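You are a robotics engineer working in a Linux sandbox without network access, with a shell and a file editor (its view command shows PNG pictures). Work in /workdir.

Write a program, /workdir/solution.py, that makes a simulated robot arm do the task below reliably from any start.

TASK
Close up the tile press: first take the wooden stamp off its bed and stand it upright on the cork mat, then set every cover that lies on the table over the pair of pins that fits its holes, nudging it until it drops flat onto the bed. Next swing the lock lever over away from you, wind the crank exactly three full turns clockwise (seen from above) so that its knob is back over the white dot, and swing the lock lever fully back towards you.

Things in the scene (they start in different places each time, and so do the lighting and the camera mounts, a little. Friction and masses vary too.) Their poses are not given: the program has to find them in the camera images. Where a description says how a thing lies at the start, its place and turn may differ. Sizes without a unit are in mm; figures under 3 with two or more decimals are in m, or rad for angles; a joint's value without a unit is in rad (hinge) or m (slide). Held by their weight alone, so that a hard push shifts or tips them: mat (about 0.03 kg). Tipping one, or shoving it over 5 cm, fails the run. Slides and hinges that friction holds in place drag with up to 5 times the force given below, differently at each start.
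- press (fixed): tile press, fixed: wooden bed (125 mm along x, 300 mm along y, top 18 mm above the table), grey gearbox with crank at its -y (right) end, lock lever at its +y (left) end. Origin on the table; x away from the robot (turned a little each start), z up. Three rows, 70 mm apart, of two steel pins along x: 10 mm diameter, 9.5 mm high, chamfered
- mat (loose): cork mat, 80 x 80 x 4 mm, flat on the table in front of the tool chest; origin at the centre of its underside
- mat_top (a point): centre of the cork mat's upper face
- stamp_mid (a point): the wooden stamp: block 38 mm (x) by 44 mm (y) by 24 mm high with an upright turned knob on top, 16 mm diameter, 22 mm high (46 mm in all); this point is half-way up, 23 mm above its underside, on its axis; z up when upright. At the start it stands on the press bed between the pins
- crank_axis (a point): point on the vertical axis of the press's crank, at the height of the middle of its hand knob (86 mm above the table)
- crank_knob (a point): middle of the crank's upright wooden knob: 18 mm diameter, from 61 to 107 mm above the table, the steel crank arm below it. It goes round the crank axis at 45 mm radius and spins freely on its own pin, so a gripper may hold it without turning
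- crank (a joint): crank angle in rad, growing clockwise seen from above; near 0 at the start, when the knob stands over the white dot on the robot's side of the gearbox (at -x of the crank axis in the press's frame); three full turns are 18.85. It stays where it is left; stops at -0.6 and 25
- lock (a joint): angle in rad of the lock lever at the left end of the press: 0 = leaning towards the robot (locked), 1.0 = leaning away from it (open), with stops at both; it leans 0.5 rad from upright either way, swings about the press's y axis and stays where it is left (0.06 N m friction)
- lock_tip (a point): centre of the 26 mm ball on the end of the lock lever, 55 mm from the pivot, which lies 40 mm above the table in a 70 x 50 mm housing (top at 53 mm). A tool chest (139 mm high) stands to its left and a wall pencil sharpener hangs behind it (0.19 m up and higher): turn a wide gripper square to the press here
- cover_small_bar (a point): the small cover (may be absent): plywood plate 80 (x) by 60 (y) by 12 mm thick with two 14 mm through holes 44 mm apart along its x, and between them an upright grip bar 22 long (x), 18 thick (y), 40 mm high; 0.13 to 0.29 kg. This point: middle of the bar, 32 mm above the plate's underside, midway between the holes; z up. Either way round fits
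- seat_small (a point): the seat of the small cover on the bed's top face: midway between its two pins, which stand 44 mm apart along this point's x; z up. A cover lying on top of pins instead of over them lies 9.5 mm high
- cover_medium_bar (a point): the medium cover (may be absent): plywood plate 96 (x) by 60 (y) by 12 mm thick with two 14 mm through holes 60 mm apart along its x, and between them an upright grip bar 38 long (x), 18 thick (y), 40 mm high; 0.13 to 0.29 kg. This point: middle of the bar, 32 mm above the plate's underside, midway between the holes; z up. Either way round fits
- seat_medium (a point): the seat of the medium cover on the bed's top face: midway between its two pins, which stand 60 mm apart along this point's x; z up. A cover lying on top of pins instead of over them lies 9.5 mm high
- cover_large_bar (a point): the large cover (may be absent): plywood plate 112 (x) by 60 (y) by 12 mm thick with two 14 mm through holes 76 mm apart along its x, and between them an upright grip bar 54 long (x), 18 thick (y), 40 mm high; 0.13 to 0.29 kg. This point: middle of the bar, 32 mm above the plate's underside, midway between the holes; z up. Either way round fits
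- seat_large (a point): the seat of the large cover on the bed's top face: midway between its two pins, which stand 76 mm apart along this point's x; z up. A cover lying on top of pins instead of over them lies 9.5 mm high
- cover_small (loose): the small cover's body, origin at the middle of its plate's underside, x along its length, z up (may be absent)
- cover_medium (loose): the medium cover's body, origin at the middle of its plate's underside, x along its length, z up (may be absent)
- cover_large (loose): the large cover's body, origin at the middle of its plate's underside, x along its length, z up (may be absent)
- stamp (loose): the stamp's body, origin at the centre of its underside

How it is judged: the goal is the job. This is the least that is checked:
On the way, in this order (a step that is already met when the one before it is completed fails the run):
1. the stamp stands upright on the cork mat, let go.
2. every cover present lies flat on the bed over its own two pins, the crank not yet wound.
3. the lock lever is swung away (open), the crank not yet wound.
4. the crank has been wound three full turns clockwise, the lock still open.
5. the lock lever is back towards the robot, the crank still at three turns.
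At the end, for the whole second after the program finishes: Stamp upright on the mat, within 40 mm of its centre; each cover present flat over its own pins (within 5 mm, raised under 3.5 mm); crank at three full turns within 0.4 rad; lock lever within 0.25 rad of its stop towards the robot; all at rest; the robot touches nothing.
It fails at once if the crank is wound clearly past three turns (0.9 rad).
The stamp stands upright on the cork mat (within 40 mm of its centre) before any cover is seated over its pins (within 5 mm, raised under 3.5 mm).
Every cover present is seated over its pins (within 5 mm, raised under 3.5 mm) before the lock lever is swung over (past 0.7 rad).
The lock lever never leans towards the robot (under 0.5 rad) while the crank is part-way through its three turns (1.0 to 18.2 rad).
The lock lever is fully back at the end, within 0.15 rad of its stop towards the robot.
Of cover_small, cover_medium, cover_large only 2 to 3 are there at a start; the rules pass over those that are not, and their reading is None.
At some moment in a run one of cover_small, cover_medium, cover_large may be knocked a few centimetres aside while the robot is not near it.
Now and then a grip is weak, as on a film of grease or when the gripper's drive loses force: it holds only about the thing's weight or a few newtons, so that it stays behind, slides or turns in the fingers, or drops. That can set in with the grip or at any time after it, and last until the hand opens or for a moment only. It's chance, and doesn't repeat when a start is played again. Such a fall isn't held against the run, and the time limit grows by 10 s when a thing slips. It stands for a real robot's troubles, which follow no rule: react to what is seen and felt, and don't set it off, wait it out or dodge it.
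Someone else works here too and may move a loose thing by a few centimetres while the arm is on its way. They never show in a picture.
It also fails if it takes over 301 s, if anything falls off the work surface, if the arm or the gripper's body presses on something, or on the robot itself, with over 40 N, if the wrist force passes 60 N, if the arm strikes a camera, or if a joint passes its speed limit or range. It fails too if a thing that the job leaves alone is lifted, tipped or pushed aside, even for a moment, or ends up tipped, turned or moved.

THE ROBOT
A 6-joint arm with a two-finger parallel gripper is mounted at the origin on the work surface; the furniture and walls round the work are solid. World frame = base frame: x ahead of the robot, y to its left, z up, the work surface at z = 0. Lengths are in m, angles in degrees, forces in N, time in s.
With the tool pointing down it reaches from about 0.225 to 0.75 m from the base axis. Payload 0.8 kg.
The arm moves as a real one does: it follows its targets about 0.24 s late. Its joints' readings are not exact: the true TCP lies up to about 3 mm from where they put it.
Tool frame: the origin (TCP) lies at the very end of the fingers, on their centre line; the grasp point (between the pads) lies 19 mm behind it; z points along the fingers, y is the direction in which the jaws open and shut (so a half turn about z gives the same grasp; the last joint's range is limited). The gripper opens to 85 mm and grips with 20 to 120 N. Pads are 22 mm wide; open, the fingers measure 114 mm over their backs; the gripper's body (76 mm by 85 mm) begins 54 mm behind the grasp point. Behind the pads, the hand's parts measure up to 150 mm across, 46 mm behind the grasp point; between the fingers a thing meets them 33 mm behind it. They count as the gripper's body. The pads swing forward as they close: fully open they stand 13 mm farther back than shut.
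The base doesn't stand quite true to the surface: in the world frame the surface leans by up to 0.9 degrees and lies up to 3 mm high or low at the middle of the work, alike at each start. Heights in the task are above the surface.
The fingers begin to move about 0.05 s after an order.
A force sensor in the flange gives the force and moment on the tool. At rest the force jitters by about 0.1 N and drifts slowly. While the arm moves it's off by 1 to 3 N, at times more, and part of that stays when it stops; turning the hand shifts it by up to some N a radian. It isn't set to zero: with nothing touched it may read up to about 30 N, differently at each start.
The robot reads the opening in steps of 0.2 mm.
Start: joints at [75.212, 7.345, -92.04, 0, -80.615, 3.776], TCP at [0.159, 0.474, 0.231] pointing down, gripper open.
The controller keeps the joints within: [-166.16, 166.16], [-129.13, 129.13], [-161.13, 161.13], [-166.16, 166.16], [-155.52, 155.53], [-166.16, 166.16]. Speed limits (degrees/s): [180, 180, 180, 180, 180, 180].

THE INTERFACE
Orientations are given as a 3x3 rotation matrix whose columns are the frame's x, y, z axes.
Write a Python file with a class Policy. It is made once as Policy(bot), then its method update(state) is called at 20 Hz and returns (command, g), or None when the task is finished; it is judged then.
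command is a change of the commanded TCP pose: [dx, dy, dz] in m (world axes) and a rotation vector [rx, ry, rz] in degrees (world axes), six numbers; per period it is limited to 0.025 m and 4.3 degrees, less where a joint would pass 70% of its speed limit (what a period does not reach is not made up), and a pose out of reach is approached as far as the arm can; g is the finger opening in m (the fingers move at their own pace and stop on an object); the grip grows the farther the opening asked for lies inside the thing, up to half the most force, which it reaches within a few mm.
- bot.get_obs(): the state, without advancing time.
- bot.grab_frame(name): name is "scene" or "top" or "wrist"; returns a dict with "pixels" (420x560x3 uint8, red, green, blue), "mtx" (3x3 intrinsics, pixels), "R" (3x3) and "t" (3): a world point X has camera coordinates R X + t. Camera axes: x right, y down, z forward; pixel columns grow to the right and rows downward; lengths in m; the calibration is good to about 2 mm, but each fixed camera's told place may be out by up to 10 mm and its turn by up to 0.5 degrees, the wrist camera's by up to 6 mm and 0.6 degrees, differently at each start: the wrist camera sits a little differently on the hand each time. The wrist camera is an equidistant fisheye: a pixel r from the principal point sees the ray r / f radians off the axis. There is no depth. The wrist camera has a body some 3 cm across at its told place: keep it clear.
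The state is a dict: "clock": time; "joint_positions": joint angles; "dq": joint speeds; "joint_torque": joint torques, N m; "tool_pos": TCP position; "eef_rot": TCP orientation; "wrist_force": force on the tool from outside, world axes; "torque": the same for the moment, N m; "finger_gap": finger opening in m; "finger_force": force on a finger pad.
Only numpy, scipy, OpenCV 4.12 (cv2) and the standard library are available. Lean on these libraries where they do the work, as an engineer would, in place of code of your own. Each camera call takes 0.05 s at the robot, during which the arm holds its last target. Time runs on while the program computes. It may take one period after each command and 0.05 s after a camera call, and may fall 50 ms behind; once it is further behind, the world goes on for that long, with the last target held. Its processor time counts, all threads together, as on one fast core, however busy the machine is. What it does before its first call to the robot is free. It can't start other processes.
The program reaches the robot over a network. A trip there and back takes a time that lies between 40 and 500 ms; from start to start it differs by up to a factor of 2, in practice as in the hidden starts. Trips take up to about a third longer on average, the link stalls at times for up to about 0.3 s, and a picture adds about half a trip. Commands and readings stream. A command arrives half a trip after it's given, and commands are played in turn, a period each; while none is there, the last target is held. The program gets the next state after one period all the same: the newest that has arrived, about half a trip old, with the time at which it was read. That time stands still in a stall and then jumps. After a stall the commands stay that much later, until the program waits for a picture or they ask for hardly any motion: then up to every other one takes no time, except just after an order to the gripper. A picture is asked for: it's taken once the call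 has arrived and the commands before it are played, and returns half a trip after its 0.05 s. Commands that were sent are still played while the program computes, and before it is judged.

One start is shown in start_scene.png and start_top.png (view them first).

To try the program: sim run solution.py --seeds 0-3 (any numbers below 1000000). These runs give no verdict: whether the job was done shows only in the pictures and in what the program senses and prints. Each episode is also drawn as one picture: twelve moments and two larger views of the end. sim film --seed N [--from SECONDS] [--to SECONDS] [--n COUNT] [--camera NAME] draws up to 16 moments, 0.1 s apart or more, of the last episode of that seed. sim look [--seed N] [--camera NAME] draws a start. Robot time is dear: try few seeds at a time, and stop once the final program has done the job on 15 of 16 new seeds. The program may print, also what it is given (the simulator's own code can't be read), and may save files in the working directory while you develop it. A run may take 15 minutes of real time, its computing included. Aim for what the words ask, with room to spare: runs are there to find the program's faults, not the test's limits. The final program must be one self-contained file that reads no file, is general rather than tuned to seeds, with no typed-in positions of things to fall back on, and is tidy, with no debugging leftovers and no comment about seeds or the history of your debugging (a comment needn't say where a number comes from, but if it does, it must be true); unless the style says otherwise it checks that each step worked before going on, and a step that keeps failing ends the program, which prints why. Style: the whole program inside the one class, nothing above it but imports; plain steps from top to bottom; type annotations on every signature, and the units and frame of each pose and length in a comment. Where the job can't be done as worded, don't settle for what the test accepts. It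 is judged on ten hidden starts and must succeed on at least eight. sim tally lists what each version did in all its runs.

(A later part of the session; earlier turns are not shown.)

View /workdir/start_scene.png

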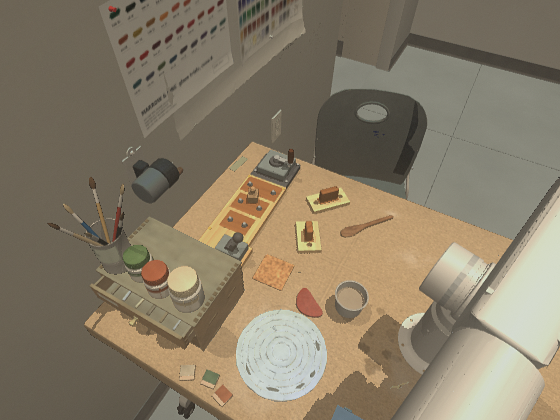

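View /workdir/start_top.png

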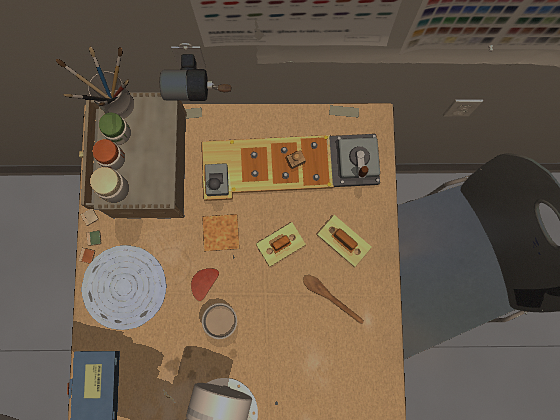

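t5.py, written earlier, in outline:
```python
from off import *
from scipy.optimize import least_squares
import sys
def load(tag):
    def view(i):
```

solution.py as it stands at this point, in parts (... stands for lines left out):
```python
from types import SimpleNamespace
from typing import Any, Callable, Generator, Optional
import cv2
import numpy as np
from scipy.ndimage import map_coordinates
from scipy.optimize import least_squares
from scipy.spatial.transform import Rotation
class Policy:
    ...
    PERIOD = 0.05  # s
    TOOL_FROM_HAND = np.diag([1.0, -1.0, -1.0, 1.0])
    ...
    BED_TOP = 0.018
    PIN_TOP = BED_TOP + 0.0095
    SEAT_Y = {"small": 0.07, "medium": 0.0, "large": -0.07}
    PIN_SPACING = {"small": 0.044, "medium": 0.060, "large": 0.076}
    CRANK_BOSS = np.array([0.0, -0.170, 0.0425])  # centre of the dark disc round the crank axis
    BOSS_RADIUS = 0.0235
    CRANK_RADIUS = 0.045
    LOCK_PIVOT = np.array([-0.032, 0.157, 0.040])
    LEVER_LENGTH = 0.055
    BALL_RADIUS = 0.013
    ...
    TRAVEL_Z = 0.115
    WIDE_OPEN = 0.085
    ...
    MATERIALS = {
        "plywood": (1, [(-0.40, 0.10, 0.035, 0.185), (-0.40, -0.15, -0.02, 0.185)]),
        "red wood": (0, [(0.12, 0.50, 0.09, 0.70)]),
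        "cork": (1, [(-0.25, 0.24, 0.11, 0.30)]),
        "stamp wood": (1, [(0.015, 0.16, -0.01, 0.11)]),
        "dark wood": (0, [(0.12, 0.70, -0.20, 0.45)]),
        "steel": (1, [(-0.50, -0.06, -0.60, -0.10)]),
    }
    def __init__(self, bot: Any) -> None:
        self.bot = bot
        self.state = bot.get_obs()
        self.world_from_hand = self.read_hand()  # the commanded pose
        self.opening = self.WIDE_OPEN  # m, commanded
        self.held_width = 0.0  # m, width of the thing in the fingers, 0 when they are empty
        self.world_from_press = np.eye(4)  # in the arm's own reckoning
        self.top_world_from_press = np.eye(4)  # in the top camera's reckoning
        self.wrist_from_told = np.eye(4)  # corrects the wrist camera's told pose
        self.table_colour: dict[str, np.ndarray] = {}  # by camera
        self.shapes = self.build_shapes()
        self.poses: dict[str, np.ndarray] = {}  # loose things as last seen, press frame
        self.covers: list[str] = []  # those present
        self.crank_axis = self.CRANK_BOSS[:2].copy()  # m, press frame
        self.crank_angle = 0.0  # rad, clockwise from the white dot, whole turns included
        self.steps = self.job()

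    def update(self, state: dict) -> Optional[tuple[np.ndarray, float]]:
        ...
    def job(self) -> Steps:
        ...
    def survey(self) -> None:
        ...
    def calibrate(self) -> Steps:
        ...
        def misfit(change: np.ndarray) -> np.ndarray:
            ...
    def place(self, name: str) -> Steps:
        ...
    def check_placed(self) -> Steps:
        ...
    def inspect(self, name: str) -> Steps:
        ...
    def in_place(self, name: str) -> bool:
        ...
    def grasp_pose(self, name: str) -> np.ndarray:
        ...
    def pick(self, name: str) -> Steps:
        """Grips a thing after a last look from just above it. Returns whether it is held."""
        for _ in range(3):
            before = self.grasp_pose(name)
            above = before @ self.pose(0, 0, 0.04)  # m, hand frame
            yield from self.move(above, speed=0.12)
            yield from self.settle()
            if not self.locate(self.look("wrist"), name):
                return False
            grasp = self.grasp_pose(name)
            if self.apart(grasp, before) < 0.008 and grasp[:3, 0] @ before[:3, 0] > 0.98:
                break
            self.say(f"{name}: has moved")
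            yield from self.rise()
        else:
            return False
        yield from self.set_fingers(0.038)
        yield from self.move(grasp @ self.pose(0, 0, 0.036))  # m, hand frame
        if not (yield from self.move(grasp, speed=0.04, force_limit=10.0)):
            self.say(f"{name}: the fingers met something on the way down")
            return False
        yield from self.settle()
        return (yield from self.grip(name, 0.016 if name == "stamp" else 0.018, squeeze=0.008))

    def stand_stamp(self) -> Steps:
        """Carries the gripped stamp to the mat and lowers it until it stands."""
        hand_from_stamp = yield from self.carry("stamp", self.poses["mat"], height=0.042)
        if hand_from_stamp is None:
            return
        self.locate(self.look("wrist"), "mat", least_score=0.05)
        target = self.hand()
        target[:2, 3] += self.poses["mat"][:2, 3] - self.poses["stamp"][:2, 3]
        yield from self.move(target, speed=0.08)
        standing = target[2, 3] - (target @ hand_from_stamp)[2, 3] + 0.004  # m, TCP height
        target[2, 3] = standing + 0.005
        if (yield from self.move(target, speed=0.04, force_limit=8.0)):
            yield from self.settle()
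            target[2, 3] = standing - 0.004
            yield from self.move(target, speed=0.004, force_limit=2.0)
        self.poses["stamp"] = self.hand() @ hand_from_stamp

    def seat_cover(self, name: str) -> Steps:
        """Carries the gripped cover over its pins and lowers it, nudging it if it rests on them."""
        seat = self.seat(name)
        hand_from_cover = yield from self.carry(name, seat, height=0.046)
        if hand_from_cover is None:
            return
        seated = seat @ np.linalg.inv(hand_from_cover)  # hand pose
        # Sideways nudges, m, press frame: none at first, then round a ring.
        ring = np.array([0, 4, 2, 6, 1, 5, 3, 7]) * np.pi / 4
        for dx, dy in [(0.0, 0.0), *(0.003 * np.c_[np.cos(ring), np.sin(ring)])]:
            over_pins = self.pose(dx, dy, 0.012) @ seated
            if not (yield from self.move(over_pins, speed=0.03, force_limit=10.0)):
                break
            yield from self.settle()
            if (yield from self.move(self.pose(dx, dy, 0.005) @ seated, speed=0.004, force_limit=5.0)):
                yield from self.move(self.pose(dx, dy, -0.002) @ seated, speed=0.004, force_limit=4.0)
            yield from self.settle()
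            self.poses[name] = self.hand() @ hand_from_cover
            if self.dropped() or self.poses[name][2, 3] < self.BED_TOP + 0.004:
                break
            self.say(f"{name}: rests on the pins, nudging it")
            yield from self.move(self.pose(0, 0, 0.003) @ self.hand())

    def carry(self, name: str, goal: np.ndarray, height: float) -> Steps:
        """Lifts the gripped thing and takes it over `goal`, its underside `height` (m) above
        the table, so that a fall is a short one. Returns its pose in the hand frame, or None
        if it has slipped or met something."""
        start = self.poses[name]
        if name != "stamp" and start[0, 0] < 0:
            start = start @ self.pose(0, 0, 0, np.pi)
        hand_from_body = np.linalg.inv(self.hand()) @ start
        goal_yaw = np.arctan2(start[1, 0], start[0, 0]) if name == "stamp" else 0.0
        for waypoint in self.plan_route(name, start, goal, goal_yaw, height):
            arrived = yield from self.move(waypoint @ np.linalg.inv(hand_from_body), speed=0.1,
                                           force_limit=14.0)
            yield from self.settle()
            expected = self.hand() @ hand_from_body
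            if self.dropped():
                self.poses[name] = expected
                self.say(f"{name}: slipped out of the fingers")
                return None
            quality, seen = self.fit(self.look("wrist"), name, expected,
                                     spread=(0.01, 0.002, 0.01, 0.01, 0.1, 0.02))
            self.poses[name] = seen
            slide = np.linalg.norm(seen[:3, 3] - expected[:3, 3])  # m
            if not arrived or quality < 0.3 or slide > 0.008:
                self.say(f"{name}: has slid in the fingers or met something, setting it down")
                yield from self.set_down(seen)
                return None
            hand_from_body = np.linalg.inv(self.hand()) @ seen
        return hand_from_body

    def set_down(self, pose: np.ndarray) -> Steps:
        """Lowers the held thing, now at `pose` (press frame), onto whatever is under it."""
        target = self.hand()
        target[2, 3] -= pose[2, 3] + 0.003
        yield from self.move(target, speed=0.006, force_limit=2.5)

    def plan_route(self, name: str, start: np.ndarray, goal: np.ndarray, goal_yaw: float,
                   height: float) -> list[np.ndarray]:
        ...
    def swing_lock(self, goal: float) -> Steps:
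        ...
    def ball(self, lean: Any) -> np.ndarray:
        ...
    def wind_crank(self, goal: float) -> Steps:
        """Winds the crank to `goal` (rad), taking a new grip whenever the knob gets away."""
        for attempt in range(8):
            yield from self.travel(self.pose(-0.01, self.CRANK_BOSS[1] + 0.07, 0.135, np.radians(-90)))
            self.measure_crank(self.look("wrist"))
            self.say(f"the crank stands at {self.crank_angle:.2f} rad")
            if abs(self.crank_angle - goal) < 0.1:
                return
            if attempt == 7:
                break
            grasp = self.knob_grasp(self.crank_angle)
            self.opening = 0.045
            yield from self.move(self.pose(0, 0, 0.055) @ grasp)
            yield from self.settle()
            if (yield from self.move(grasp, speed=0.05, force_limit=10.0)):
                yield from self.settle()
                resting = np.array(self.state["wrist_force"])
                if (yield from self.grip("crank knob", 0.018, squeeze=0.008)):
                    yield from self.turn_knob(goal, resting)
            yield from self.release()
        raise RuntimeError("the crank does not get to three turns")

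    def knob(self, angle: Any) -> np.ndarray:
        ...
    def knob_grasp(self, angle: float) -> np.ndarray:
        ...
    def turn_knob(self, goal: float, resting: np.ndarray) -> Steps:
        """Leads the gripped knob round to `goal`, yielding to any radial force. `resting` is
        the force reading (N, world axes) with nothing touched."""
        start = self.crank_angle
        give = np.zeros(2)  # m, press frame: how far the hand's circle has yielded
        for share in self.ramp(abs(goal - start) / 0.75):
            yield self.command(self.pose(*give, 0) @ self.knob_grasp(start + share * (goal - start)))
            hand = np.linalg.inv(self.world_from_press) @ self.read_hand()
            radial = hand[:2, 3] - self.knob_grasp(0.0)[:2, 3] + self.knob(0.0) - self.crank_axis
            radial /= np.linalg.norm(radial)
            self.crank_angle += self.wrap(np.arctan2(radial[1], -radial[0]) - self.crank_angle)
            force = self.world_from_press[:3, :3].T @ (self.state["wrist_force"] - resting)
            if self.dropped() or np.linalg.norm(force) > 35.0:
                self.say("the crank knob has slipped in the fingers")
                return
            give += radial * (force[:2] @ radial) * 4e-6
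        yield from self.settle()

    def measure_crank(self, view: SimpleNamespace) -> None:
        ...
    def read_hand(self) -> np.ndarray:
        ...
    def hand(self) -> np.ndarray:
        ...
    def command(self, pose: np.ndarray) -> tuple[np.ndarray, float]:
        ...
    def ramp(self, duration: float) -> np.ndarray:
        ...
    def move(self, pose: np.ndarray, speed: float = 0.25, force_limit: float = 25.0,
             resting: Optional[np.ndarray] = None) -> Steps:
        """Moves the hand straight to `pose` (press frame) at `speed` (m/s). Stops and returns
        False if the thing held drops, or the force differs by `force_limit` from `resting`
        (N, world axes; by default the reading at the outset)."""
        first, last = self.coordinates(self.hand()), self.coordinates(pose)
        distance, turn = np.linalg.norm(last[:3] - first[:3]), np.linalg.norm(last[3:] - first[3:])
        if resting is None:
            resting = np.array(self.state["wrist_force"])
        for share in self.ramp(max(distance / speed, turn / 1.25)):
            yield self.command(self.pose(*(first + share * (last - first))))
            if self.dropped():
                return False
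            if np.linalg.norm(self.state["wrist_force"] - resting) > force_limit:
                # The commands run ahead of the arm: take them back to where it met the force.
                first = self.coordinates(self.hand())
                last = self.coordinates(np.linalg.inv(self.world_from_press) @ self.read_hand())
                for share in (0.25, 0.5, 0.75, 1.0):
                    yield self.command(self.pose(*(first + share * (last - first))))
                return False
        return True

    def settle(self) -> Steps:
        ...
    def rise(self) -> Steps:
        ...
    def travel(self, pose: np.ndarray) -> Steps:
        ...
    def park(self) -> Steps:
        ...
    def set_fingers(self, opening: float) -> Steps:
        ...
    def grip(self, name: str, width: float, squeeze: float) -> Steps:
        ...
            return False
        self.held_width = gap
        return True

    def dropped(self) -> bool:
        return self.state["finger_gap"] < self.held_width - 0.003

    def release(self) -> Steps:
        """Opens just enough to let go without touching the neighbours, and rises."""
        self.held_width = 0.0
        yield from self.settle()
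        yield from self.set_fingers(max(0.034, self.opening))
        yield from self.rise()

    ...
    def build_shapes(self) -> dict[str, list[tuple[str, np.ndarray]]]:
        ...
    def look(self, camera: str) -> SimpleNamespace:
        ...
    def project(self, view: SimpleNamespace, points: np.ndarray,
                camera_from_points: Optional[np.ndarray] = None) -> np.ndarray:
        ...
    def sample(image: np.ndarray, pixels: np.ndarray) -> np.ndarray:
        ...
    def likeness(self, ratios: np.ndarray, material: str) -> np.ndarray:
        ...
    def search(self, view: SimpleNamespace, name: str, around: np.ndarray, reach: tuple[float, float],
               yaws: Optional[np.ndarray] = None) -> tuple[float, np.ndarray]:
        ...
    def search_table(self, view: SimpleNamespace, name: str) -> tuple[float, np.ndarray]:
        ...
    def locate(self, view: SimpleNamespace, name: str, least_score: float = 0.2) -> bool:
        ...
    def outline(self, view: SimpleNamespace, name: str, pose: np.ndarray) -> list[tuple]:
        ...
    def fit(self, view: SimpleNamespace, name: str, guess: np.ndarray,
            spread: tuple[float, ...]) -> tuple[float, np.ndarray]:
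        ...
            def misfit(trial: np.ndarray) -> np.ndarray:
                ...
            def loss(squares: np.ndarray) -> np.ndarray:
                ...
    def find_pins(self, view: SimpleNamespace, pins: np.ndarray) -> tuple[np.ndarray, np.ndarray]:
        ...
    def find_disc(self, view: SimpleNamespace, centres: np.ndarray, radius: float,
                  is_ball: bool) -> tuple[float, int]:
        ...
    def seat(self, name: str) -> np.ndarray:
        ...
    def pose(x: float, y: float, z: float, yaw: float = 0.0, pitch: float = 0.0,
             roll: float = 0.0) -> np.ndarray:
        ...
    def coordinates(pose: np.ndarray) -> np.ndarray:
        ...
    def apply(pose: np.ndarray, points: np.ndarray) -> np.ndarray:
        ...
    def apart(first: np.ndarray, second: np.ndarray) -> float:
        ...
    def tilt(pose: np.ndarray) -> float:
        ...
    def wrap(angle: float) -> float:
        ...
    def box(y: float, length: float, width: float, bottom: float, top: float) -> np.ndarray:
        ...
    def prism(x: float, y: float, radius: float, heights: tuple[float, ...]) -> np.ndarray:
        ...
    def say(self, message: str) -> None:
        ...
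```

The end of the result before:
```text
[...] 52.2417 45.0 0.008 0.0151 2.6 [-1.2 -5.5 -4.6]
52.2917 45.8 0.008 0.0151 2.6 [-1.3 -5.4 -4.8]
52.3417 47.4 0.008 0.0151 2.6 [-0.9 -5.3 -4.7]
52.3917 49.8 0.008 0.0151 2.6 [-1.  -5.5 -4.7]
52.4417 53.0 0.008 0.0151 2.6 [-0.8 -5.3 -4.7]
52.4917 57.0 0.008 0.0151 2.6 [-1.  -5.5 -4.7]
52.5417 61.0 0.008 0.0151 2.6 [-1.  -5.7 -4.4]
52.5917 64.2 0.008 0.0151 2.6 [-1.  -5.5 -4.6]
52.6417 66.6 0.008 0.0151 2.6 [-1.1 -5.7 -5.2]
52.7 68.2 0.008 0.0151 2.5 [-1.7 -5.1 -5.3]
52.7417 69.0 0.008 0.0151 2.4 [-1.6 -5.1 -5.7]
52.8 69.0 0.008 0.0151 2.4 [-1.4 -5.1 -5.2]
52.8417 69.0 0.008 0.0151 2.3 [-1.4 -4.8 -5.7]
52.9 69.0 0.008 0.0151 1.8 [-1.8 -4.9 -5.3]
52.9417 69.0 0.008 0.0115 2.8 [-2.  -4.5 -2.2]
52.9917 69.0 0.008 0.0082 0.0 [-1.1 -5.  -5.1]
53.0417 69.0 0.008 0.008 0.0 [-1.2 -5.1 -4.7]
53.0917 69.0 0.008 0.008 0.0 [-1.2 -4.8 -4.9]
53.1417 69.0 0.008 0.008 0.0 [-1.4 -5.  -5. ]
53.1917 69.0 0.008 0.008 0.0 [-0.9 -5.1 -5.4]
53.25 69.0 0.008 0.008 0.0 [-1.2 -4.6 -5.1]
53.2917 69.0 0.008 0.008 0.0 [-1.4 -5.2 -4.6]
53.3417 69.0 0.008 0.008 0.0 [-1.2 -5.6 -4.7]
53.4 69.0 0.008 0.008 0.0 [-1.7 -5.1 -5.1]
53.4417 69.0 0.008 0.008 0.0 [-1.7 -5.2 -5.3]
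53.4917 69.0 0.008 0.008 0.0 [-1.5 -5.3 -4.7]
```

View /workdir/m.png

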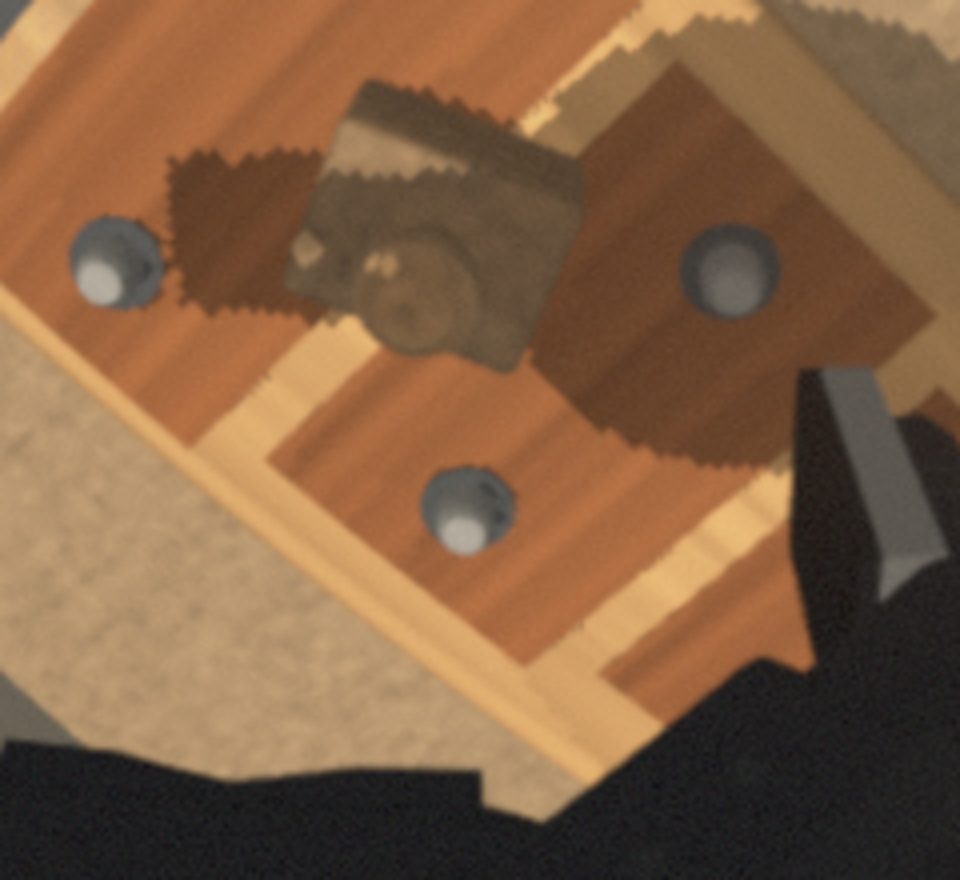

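```bash
cd /workdir; python3 - <<'E'
s=open('solution.py').read()
a=s.index('    def grip('); b=s.index('    def release(')
s=s[:a]+'''    def grip(self, name: str, width: float) -> Steps:
        """Closes firmly on a thing `width` (m) wide. Returns whether it is firmly held."""
        yield from self.set_fingers(width - 0.012)
        self.held_width = width
        gap, force = self.state["finger_gap"], self.state["finger_force"]
        if self.slipping() or gap > width + 0.002:
            self.say(f"{name}: no firm grip ({gap * 1000:.1f} mm, {force:.0f} N)")
            return False
        return True

    def dropped(self) -> bool:
        """Whether the fingers have closed past the thing; a firm grip reads some 4 mm too narrow."""
        return self.state["finger_gap"] < self.held_width - 0.007

    def slipping(self) -> bool:
        return self.dropped() or (self.held_width > 0 and self.state["finger_force"] < 15.0)

'''+s[b:]
s=s.replace(", squeeze=0.008","")
s=s.replace('''            if self.dropped():
                return False
            if np.linalg.norm(self.state["wrist_force"] - resting) > force_limit:
''','''            if self.slipping():
                return False
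            if np.linalg.norm(self.state["wrist_force"] - resting) > force_limit:
''').replace("False if the thing held drops,","False if the grip fails,")
s=s.replace("if self.dropped() or np.linalg.norm(force) > 35.0","if self.slipping() or np.linalg.norm(force) > 35.0")
s=s.replace("if self.dropped() or self.poses[name][2, 3] <","if self.slipping() or self.poses[name][2, 3] <")
s=s.replace('''        target = self.hand()
        target[2, 3] -= pose[2, 3] + 0.003
        yield from self.move(target, speed=0.006, force_limit=2.5)
''','''        self.held_width = 0.0
        target = self.hand()
        target[2, 3] -= pose[2, 3] + 0.002
        yield from self.move(target, speed=0.01, force_limit=3.0)
''')
s=s.replace("force_limit=14.0","force_limit=16.0")
s=s.replace("self.pose(dx, dy, 0.005) @ seated, speed=0.004, force_limit=5.0","self.pose(dx, dy, 0.004) @ seated, speed=0.005, force_limit=6.0").replace("self.pose(dx, dy, -0.002) @ seated, speed=0.004, force_limit=4.0","self.pose(dx, dy, -0.005) @ seated, speed=0.005, force_limit=5.0")
s=s.replace("standing - 0.004","standing - 0.006").replace("speed=0.004, force_limit=2.0","speed=0.005, force_limit=2.5")
s=s.replace("* 4e-6","* 8e-6")
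open('solution.py','w').write(s)
E
cat > go.sh <<'E'
cat solution.py dbg.py $2 > dev.py; sim run dev.py --seeds $1
E
sh go.sh 4; cat $(ls -dt data/r* | head -1)/log.txt
```

```text
seed 4: ran (86.61 s, 2.33 s of it while the program computed)
  peaks (forces smoothed over 0.04 s; joint_speed as a share of its limit): {'wrist_N': 11.8, 'joint_speed': 0.41}
  printed:
    tag 5
       0.0 s  found the press, the stamp, the mat and the covers ['small', 'medium', 'large']
      15.5 s  calibrated on 36 pin sightings, 0.14 px off
      37.0 s  stamp: has moved
      39.5 s  stamp: has moved
      41.8 s  stamp: has moved
      46.3 s  stamp: has moved
      48.5 s  stamp: has moved
      50.9 s  stamp: has moved
      54.6 s  stamp: has moved
      56.4 s  stamp: has moved
      58.7 s  stamp: has moved
      63.0 s  stamp: has moved
      65.2 s  stamp: has moved
      67.5 s  stamp: has moved
      71.9 s  stamp: has moved
      73.7 s  stamp: has moved
      76.0 s  stamp: has moved
      80.5 s  stamp: has moved
      82.3 s  stamp: has moved
      84.6 s  stamp: has moved
    Giving up: stamp: still not in place after several tries
seed 4 drawn, picture: /workdir/pics/film_6_4.png
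1 run
0.0 #0 search press 0.77 [ 542. -142.    0.   -6.    0.    0.]
0.0 #1 search mat 0.84 [-170.   164.     0.   -82.5    0.     0. ]
0.0 #1 search small 0.81 [-172.  -74.    0.  -75.    0.    0.]
0.0 #1 search medium 0.82 [-196.  -190.     0.     7.5    0.     0. ]
0.0 #1 search large 0.79 [-178.    38.     0.    -7.5    0.     0. ]
0.0 #1 search stamp 0.73 [  4.  -30.   18.    7.5   0.    0. ]
0.0 #1 == found the press, the stamp, the mat and the covers ['small', 'medium', 'large']
5.1 #2 search press 0.6 [8. 0. 0. 0. 0. 0.]
15.5 #7 == calibrated on 36 pin sightings, 0.14 px off
15.5 #7 cal [ 550.  -143.9   -0.9   -5.2    0.5   -0. ] [-0.2 -2.9  5.3 -0.7  0.  -0.1]
16.9 #8 search stamp 0.76 [  6.  -30.   18.    7.5   0.    0. ]
16.9 #8 fit stamp 0.99 [  5.  -31.4  18.    0.9  -0.   -0. ] from [  6.  -30.   18.    7.5   0.    0. ]
16.9 #8 search mat 0.62 [-170.   172.     0.   -82.5    0.     0. ]
16.9 #8 fit mat 0.77 [-168.8  169.8   -0.   -85.4   -0.    -0. ] from [-170.   172.     0.   -82.5    0.     0. ]
16.9 #8 search medium 0.09 [-156. -120.    0.  -60.    0.    0.]
16.9 #8 search small 0.35 [-176.  -72.    0.  -75.    0.    0.]
16.9 #8 search large 0.73 [-182.    42.     0.    -7.5    0.     0. ]
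16.9 #8 fit large 0.8 [-179.1   40.1   -0.1   -5.9   -0.     0. ] from [-182.    42.     0.    -7.5    0.     0. ]
16.9 #8 fit large 0.92 [-181.3   42.1   -4.5   -5.2    1.6    1. ] from [-182.    42.     0.    -7.5    0.     0. ]
18.6 #9 search stamp 0.71 [  5.  -31.4  18.   15.    0.    0. ]
18.6 #9 fit stamp 0.98 [  5.1 -31.5  18.    0.7  -0.   -0. ] from [  5.  -31.4  18.   15.    0.    0. ]
23.1 #10 fit stamp 0.75 [  5.8 -32.1  40.6   0.5  -1.1   0. ] from [  5.1 -31.5  42.    0.7   0.    0. ]
24.5 #11 fit stamp 0.77 [-19.5  -9.3  42.1   0.6  -0.   -0. ] from [-19.7  -9.3  42.    0.7   0.   -0. ]
28.0 #12 fit stamp 0.73 [-168.8  169.7   42.     0.6   -0.7    0. ] from [-168.8  169.8   42.     0.7   -0.     0. ]
28.0 #13 search mat -0.0 [-100.8  217.8    0.   -37.5    0.     0. ]
32.5 #13 stopped [-169.1  170.6   30.7 -134.6   -0.9   -0.8] to [-169.1  170.6   26.3 -134.6   -0.8   -0.8]
35.1 #14 search stamp 0.53 [-192.8  181.8    0.   -82.5    0.     0. ]
35.1 #14 fit stamp 0.57 [-196.9  181.2    0.   -84.1   -0.     0. ] from [-192.8  181.8    0.   -82.5    0.     0. ]
35.1 #14 fit stamp 0.63 [-200.7  171.2   47.2  -85.4    6.6    1.5] from [-192.8  181.8    0.   -82.5    0.     0. ]
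35.1 #14 search mat 0.03 [-166.8  165.8    0.   -75.     0.     0. ]
35.1 #14 search medium 0.1 [-166. -120.    0.  -75.    0.    0.]
35.1 #14 search small 0.34 [-176.  -76.    0.  -75.    0.    0.]
35.1 #14 search large 0.73 [-179.1   36.1    0.    -7.5    0.     0. ]
35.1 #14 fit large 0.79 [-180.5   38.1   -0.1   -6.    -0.    -0. ] from [-179.1   36.1    0.    -7.5    0.     0. ]
35.1 #14 fit large 0.92 [-179.9   36.5   -3.5   -5.5   -0.9   -1.8] from [-179.1   36.1    0.    -7.5    0.     0. ]
37.0 #15 search stamp 0.58 [-168.9  169.2    0.     0.     0.     0. ]
37.0 #15 fit stamp 0.94 [-168.   170.4    0.    -0.2   -0.    -0. ] from [-168.9  169.2    0.     0.     0.     0. ]
37.0 #15 == stamp: has moved
39.5 #16 search stamp 0.52 [-190.   180.4    0.   -90.     0.     0. ]
39.5 #16 fit stamp 0.48 [-196.6  180.    -0.   -84.6    0.     0. ] from [-190.   180.4    0.   -90.     0.     0. ]
39.5 #16 fit stamp 0.56 [-200.   170.9   39.   -84.2    9.1   -5.1] from [-190.   180.4    0.   -90.     0.     0. ]
39.5 #16 == stamp: has moved
41.8 #17 search stamp 0.58 [-168.6  170.     0.     0.     0.     0. ]
41.8 #17 fit stamp 0.99 [-168.1  170.4    0.     0.    -0.    -0. ] from [-168.6  170.     0.     0.     0.     0. ]
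41.8 #17 == stamp: has moved
44.5 #18 search stamp 0.57 [-192.1  182.4    0.   -82.5    0.     0. ]
44.5 #18 fit stamp 0.56 [-196.9  181.3    0.   -84.3   -0.     0. ] from [-192.1  182.4    0.   -82.5    0.     0. ]
44.5 #18 fit stamp 0.61 [-195.4  174.9   47.6  -84.7   14.7   16.9] from [-192.1  182.4    0.   -82.5    0.     0. ]
44.5 #18 search mat 0.02 [-166.8  165.8    0.   -75.     0.     0. ]
44.5 #18 search medium 0.1 [-162.  -120.     0.   -67.5    0.     0. ]
44.5 #18 search small 0.34 [-176.  -76.    0.  -75.    0.    0.]
44.5 #18 search large 0.73 [-178.5   36.1    0.    -7.5    0.     0. ]
44.5 #18 fit large 0.78 [-180.5   38.1   -0.1   -5.9   -0.    -0. ] from [-178.5   36.1    0.    -7.5    0.     0. ]
44.5 #18 fit large 0.93 [-179.8   36.4   -3.7   -5.4   -1.5   -1.8] from [-178.5   36.1    0.    -7.5    0.     0. ]
46.3 #19 search stamp 0.58 [-168.9  171.3    0.     7.5    0.     0. ]
46.3 #19 fit stamp 0.97 [-168.1  170.4    0.    -0.1   -0.    -0. ] from [-168.9  171.3    0.     7.5    0.     0. ]
46.3 #19 == stamp: has moved
48.5 #20 search stamp 0.53 [-190.1  180.4    0.   -90.     0.     0. ]
48.5 #20 fit stamp 0.49 [-196.6  180.    -0.   -84.7    0.     0. ] from [-190.1  180.4    0.   -90.     0.     0. ]
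48.5 #20 fit stamp 0.7 [-201.2  168.4   57.2  -83.7   18.1    6.5] from [-190.1  180.4    0.   -90.     0.     0. ]
48.5 #20 == stamp: has moved
50.9 #21 search stamp 0.8 [-169.2  172.4    0.     7.5    0.     0. ]
50.9 #21 fit stamp 0.87 [-168.5  171.7   -0.     1.5   -0.     0. ] from [-169.2  172.4    0.     7.5    0.     0. ]
50.9 #21 == stamp: has moved
52.8 #22 search stamp 0.53 [-192.5  181.7    0.   -82.5    0.     0. ]
52.8 #22 fit stamp 0.54 [-196.8  181.4   -0.   -84.7    0.     0. ] from [-192.5  181.7    0.   -82.5    0.     0. ]
52.8 #22 fit stamp 0.7 [-199.3  169.5   48.8  -86.3    1.9    5.9] from [-192.5  181.7    0.   -82.5    0.     0. ]
52.8 #22 search mat 0.03 [-166.8  165.8    0.   -75.     0.     0. ]
52.8 #22 search medium 0.1 [-166. -120.    0.  -75.    0.    0.]
52.8 #22 search small 0.34 [-176.  -76.    0.  -75.    0.    0.]
52.8 #22 search large 0.73 [-178.5   36.1    0.    -7.5    0.     0. ]
52.8 #22 fit large 0.78 [-180.5   38.1   -0.1   -5.9   -0.    -0. ] from [-178.5   36.1    0.    -7.5    0.     0. ]
52.8 #22 fit large 0.94 [-179.8   36.4   -3.7   -5.3   -1.5   -1.8] from [-178.5   36.1    0.    -7.5    0.     0. ]
54.6 #23 search stamp 0.83 [-169.3  171.5    0.     0.     0.     0. ]
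54.6 #23 fit stamp 0.98 [-168.4  170.6    0.     0.7   -0.    -0. ] from [-169.3  171.5    0.     0.     0.     0. ]
54.6 #23 == stamp: has moved
56.4 #24 search stamp 0.52 [-190.4  180.6    0.   -90.     0.     0. ]
56.4 #24 fit stamp 0.49 [-196.7  180.    -0.   -84.9    0.     0. ] from [-190.4  180.6    0.   -90.     0.     0. ]
56.4 #24 fit stamp 0.73 [-199.9  174.5   38.2  -84.7   17.1    4.6] from [-190.4  180.6    0.   -90.     0.     0. ]
56.4 #24 == stamp: has moved
58.7 #25 search stamp 0.75 [-169.9  170.5    0.     0.     0.     0. ]
58.7 #25 fit stamp 0.86 [-168.4  171.4   -0.     0.8   -0.     0. ] from [-169.9  170.5    0.     0.     0.     0. ]
58.7 #25 == stamp: has moved
61.2 #26 search stamp 0.54 [-192.4  181.4    0.   -82.5    0.     0. ]
61.2 #26 fit stamp 0.52 [-196.8  181.3    0.   -84.7    0.     0. ] from [-192.4  181.4    0.   -82.5    0.     0. ]
61.2 #26 fit stamp 0.62 [-194.   172.8   54.5  -84.5   12.3   21.9] from [-192.4  181.4    0.   -82.5    0.     0. ]
61.2 #26 search mat 0.02 [-166.8  165.8    0.   -75.     0.     0. ]
61.2 #26 search medium 0.1 [-166. -120.    0.  -75.    0.    0.]
61.2 #26 search small 0.34 [-176.  -76.    0.  -75.    0.    0.]
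61.2 #26 search large 0.73 [-178.5   36.1    0.    -7.5    0.     0. ]
61.2 #26 fit large 0.78 [-180.5   38.1   -0.1   -5.9   -0.    -0. ] from [-178.5   36.1    0.    -7.5    0.     0. ]
61.2 #26 fit large 0.93 [-179.8   36.4   -3.6   -5.3   -1.5   -1.8] from [-178.5   36.1    0.    -7.5    0.     0. ]
63.0 #27 search stamp 0.59 [-168.8  171.3    0.     0.     0.     0. ]
63.0 #27 fit stamp 0.95 [-168.1  170.4    0.    -0.1   -0.    -0. ] from [-168.8  171.3    0.     0.     0.     0. ]
63.0 #27 == stamp: has moved
65.2 #28 search stamp 0.52 [-190.1  180.4    0.   -90.     0.     0. ]
65.2 #28 fit stamp 0.46 [-196.7  180.    -0.   -85.1    0.     0. ] from [-190.1  180.4    0.   -90.     0.     0. ]
65.2 #28 fit stamp 0.54 [-200.   170.3   38.7  -84.6    7.3   -5.2] from [-190.1  180.4    0.   -90.     0.     0. ]
65.2 #28 == stamp: has moved
67.5 #29 search stamp 0.61 [-168.7  170.     0.     0.     0.     0. ]
67.5 #29 fit stamp 0.99 [-168.   170.4    0.     0.1   -0.    -0. ] from [-168.7  170.     0.     0.     0.     0. ]
67.5 #29 == stamp: has moved
70.0 #30 search stamp 0.54 [-192.   182.4    0.   -82.5    0.     0. ]
70.0 #30 fit stamp 0.57 [-196.9  181.3    0.   -84.5    0.     0. ] from [-192.   182.4    0.   -82.5    0.     0. ]
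70.0 #30 fit stamp 0.74 [-200.4  172.5   53.8  -84.8   13.2    3.9] from [-192.   182.4    0.   -82.5    0.     0. ]
70.0 #30 search mat 0.03 [-166.8  165.8    0.   -75.     0.     0. ]
70.0 #30 search medium 0.1 [-162.  -120.     0.   -67.5    0.     0. ]
70.0 #30 search small 0.34 [-176.  -76.    0.  -75.    0.    0.]
70.0 #30 search large 0.72 [-178.5   36.1    0.    -7.5    0.     0. ]
70.0 #30 fit large 0.76 [-180.5   38.1   -0.1   -5.9   -0.    -0. ] from [-178.5   36.1    0.    -7.5    0.     0. ]
70.0 #30 fit large 0.92 [-179.8   36.4   -3.6   -5.3   -1.5   -1.8] from [-178.5   36.1    0.    -7.5    0.     0. ]
71.9 #31 search stamp 0.83 [-170.4  172.5    0.     0.     0.     0. ]
71.9 #31 fit stamp 0.96 [-168.5  171.3    0.     0.3   -0.     0. ] from [-170.4  172.5    0.     0.     0.     0. ]
71.9 #31 == stamp: has moved
73.7 #32 search stamp 0.51 [-190.5  181.3    0.   -82.5    0.     0. ]
73.7 #32 fit stamp 0.49 [-196.6  180.     0.   -84.3    0.     0. ] from [-190.5  181.3    0.   -82.5    0.     0. ]
73.7 #32 fit stamp 0.56 [-200.1  171.3   40.7  -84.2   10.7    1.7] from [-190.5  181.3    0.   -82.5    0.     0. ]
73.7 #32 == stamp: has moved
76.0 #33 search stamp 0.63 [-168.6  170.     0.     0.     0.     0. ]
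76.0 #33 fit stamp 0.97 [-168.1  170.4    0.    -0.1   -0.    -0. ] from [-168.6  170.     0.     0.     0.     0. ]
76.0 #33 == stamp: has moved
78.7 #34 search stamp 0.53 [-192.1  182.4    0.   -82.5    0.     0. ]
78.7 #34 fit stamp 0.57 [-196.8  181.3    0.   -84.4    0.     0. ] from [-192.1  182.4    0.   -82.5    0.     0. ]
78.7 #34 fit stamp 0.77 [-200.2  169.4   53.5  -85.1    5.5    4.3] from [-192.1  182.4    0.   -82.5    0.     0. ]
78.7 #34 search mat 0.03 [-166.8  165.8    0.   -75.     0.     0. ]
78.7 #34 search medium 0.1 [-162.  -120.     0.   -67.5    0.     0. ]
78.7 #34 search small 0.34 [-176.  -76.    0.  -75.    0.    0.]
78.7 #34 search large 0.72 [-178.5   36.1    0.    -7.5    0.     0. ]
78.7 #34 fit large 0.79 [-180.5   38.1   -0.1   -5.9   -0.    -0. ] from [-178.5   36.1    0.    -7.5    0.     0. ]
78.7 #34 fit large 0.92 [-179.8   36.4   -3.5   -5.4   -1.4   -1.8] from [-178.5   36.1    0.    -7.5    0.     0. ]
80.5 #35 search stamp 0.8 [-168.2  171.4    0.     7.5    0.     0. ]
80.5 #35 fit stamp 0.96 [-168.4  170.9    0.     0.3    0.    -0. ] from [-168.2  171.4    0.     7.5    0.     0. ]
80.5 #35 == stamp: has moved
82.3 #36 search stamp 0.5 [-190.4  180.9    0.   -90.     0.     0. ]
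82.3 #36 fit stamp 0.48 [-196.7  180.1   -0.   -85.     0.     0. ] from [-190.4  180.9    0.   -90.     0.     0. ]
82.3 #36 fit stamp 0.72 [-201.5  166.7   59.3  -84.2   14.3    5.6] from [-190.4  180.9    0.   -90.     0.     0. ]
82.3 #36 == stamp: has moved
84.6 #37 search stamp 0.83 [-169.5  170.7    0.     0.     0.     0. ]
84.6 #37 fit stamp 0.95 [-168.6  171.2   -0.     0.1   -0.    -0. ] from [-169.5  170.7    0.     0.     0.     0. ]
84.6 #37 == stamp: has moved
```

```bash
cd /workdir; cat > show.py <<'E'
from t5 import *
tag=sys.argv[1]; D,p,view=load(tag); rows=[]
for i in map(int,sys.argv[2:]):
    v=view(i); f=D['fr'][i]; k=1.65
    full=cv2.resize(f['pixels'][...,::-1],None,fx=k,fy=k,interpolation=cv2.INTER_CUBIC)
    ch=cv2.resize(np.clip(np.dstack([v.ratios[...,1]*900+80,v.ratios[...,1]*900+80,v.ratios[...,0]*700+80]),0,255).astype(np.uint8),None,fx=k,fy=k,interpolation=cv2.INTER_CUBIC)
    seen=set()
    for j,n,P in D['fits']:
        if j==i and n not in seen: draw(p,v,full,n,P,k); seen.add(n)
    cv2.putText(full,str(i),(5,25),0,.8,(255,255,255),2)
    rows.append(np.hstack([full,ch])[100:])
cv2.imwrite('m.png',np.vstack(rows))
E
python3 show.py 5 13 14 15
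```

View /workdir/m.png

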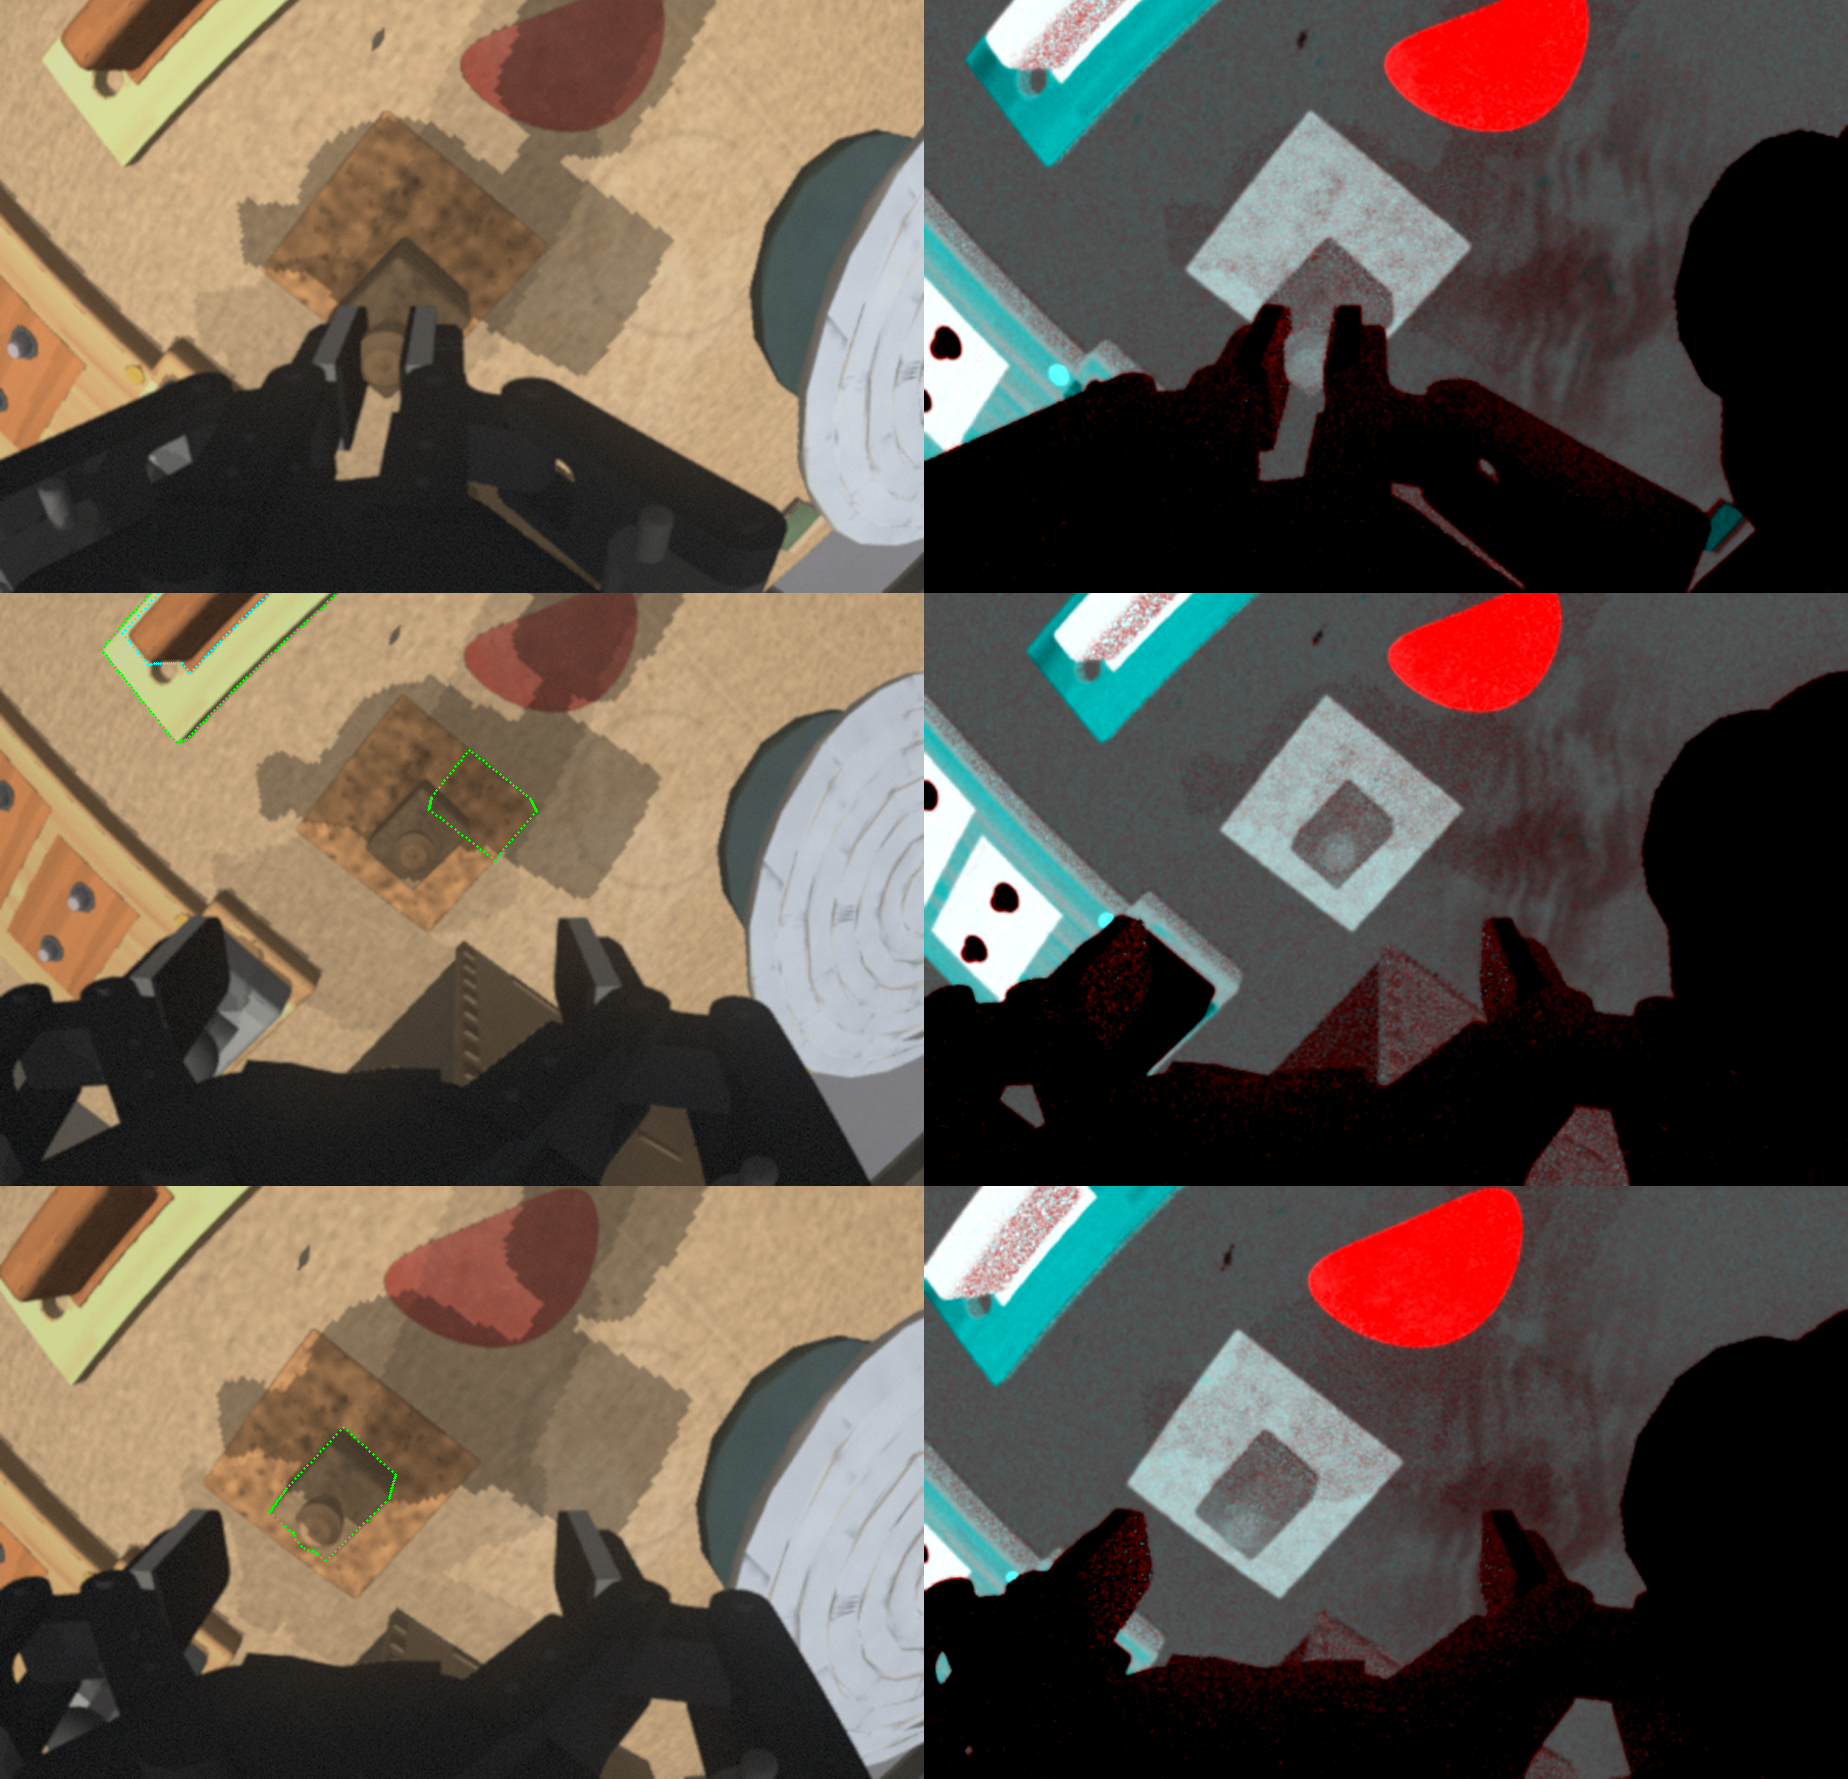

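```bash
cd /workdir; cat > t6.py <<'E'
from t5 import *
for tag in (4,5):
    D,p,view=load(tag)
    g=np.mgrid[-.036:.036:.001,-.026:-.012:.001,0:1].reshape(3,-1).T
    patch=np.vstack([g+(0,.07,.018),g*(1,-1,1)+(0,.07,.018)])
    gm=np.mgrid[-.035:.035:.001,-.035:.035:.001,0:1].reshape(3,-1).T; gm=gm[np.abs(gm).max(1)>.03]
    for nm in ('patch','mat','table'):
      for idx in ([0],range(2,16)):
        c=[]
        for i in idx:
            if i>7 or i==0: pass
            else: D['fr'][i]['wp']=D['wp'];D['fr'][i]['wt']=D['fr'][8]['wt']
            v=view(1 if i==0 else i); M=D['fr'][12]['poses']['mat']
            pts=patch if nm=='patch' else p.apply(M,gm) if nm=='mat' else p.apply(M,gm*1.5)
            px=p.project(v,pts); ok=p.sample(v.usable,px)>.9
            c.append(p.sample(cv2.GaussianBlur(D['fr'][i]['pixels'].astype(np.float32),(0,0),1),px)[ok])
        c=np.vstack(c); o=np.argsort(c[:,1]); n=len(o)
        for lo,hi in ((.02,.08),(.4,.6),(.85,.95)):
            m=np.median(c[o[int(lo*n):int(hi*n)]],axis=0)
            f=lambda x:(-np.diff(np.log(x))).round(2)
            print(tag,nm,'top  ' if len(idx)==1 else 'wrist',m.round(),f(m),f(m-10),f(m-18),f((m**2.2-24**2.2)**(1/2.2)))
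    print([np.percentile(D['fr'][i]['pixels'][390:,150:400].reshape(-1,3),[5,50],axis=0) for i in (3,9)])
E
python3 t6.py
```

```text
4 patch top   [138.  80.  39.] [0.54 0.71] [0.6  0.88] [0.66 1.08] [0.57 0.87]
4 patch top   [146.  85.  41.] [0.54 0.72] [0.6  0.87] [0.65 1.05] [0.56 0.85]
4 patch top   [151.  87.  42.] [0.55 0.72] [0.6  0.87] [0.65 1.04] [0.56 0.85]
4 patch wrist [60. 48. 37.] [0.22 0.25] [0.27 0.33] [0.33 0.44] [0.27 0.36]
4 patch wrist [156.  98.  60.] [0.47 0.49] [0.51 0.56] [0.55 0.64] [0.48 0.53]
4 patch wrist [169. 106.  65.] [0.47 0.49] [0.51 0.56] [0.54 0.63] [0.48 0.53]
4 mat top   [166. 110.  61.] [0.41 0.6 ] [0.44 0.68] [0.47 0.77] [0.42 0.64]
4 mat top   [178. 118.  65.] [0.41 0.6 ] [0.44 0.68] [0.47 0.76] [0.42 0.64]
4 mat top   [190. 126.  69.] [0.41 0.61] [0.44 0.68] [0.46 0.76] [0.42 0.64]
4 mat wrist [104.  77.  52.] [0.3  0.39] [0.34 0.46] [0.38 0.54] [0.32 0.44]
4 mat wrist [135.  97.  65.] [0.32 0.41] [0.35 0.47] [0.38 0.53] [0.33 0.44]
4 mat wrist [205. 146.  94.] [0.34 0.44] [0.36 0.48] [0.38 0.52] [0.35 0.46]
4 table top   [152. 119.  83.] [0.24 0.37] [0.26 0.41] [0.28 0.45] [0.24 0.38]
4 table top   [155. 122.  85.] [0.24 0.37] [0.26 0.41] [0.27 0.44] [0.24 0.38]
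4 table top   [157. 124.  86.] [0.24 0.37] [0.26 0.41] [0.27 0.44] [0.24 0.38]
4 table wrist [103.  86.  65.] [0.19 0.28] [0.21 0.32] [0.23 0.37] [0.2 0.3]
4 table wrist [159. 130.  95.] [0.2  0.31] [0.22 0.35] [0.23 0.38] [0.21 0.33]
4 table wrist [179. 146. 108.] [0.2 0.3] [0.22 0.33] [0.23 0.35] [0.21 0.31]
[array([[22., 22., 23.],
       [29., 29., 30.]]), array([[24., 24., 25.],
       [30., 30., 31.]])]
5 patch top   [175. 108.  55.] [0.49 0.67] [0.52 0.77] [0.56 0.88] [0.5  0.73]
5 patch top   [184. 113.  58.] [0.49 0.66] [0.52 0.76] [0.56 0.86] [0.5  0.72]
5 patch top   [191. 118.  61.] [0.48 0.66] [0.51 0.76] [0.55 0.85] [0.49 0.71]
5 patch wrist [95. 65. 43.] [0.38 0.42] [0.44 0.52] [0.5  0.65] [0.41 0.52]
5 patch wrist [174. 115.  71.] [0.41 0.48] [0.45 0.54] [0.47 0.6 ] [0.42 0.51]
5 patch wrist [197. 130.  80.] [0.42 0.48] [0.45 0.53] [0.47 0.58] [0.43 0.5 ]
5 mat top   [157. 109.  65.] [0.37 0.52] [0.4  0.59] [0.43 0.67] [0.38 0.56]
5 mat top   [180. 126.  75.] [0.36 0.52] [0.38 0.59] [0.41 0.65] [0.36 0.55]
5 mat top   [188. 136.  83.] [0.32 0.5 ] [0.35 0.55] [0.37 0.6 ] [0.33 0.52]
5 mat wrist [95. 73. 51.] [0.26 0.35] [0.3  0.41] [0.34 0.49] [0.28 0.4 ]
5 mat wrist [170. 125.  84.] [0.31 0.41] [0.33 0.45] [0.35 0.49] [0.31 0.42]
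5 mat wrist [198. 147.  97.] [0.3  0.41] [0.31 0.45] [0.33 0.48] [0.3  0.42]
5 table top   [168. 134.  97.] [0.23 0.32] [0.24 0.35] [0.26 0.38] [0.23 0.33]
5 table top   [182. 147. 107.] [0.21 0.32] [0.23 0.35] [0.24 0.37] [0.22 0.33]
5 table top   [185. 150. 109.] [0.21 0.32] [0.22 0.34] [0.24 0.37] [0.21 0.32]
5 table wrist [112.  95.  74.] [0.17 0.25] [0.18 0.29] [0.2  0.32] [0.17 0.27]
5 table wrist [179. 151. 115.] [0.17 0.27] [0.18 0.29] [0.19 0.31] [0.17 0.28]
5 table wrist [205. 173. 132.] [0.17 0.27] [0.18 0.29] [0.19 0.31] [0.17 0.28]
[array([[17., 17., 17.],
       [26., 26., 25.]]), array([[21., 21., 21.],
       [29., 29., 28.]])]
```

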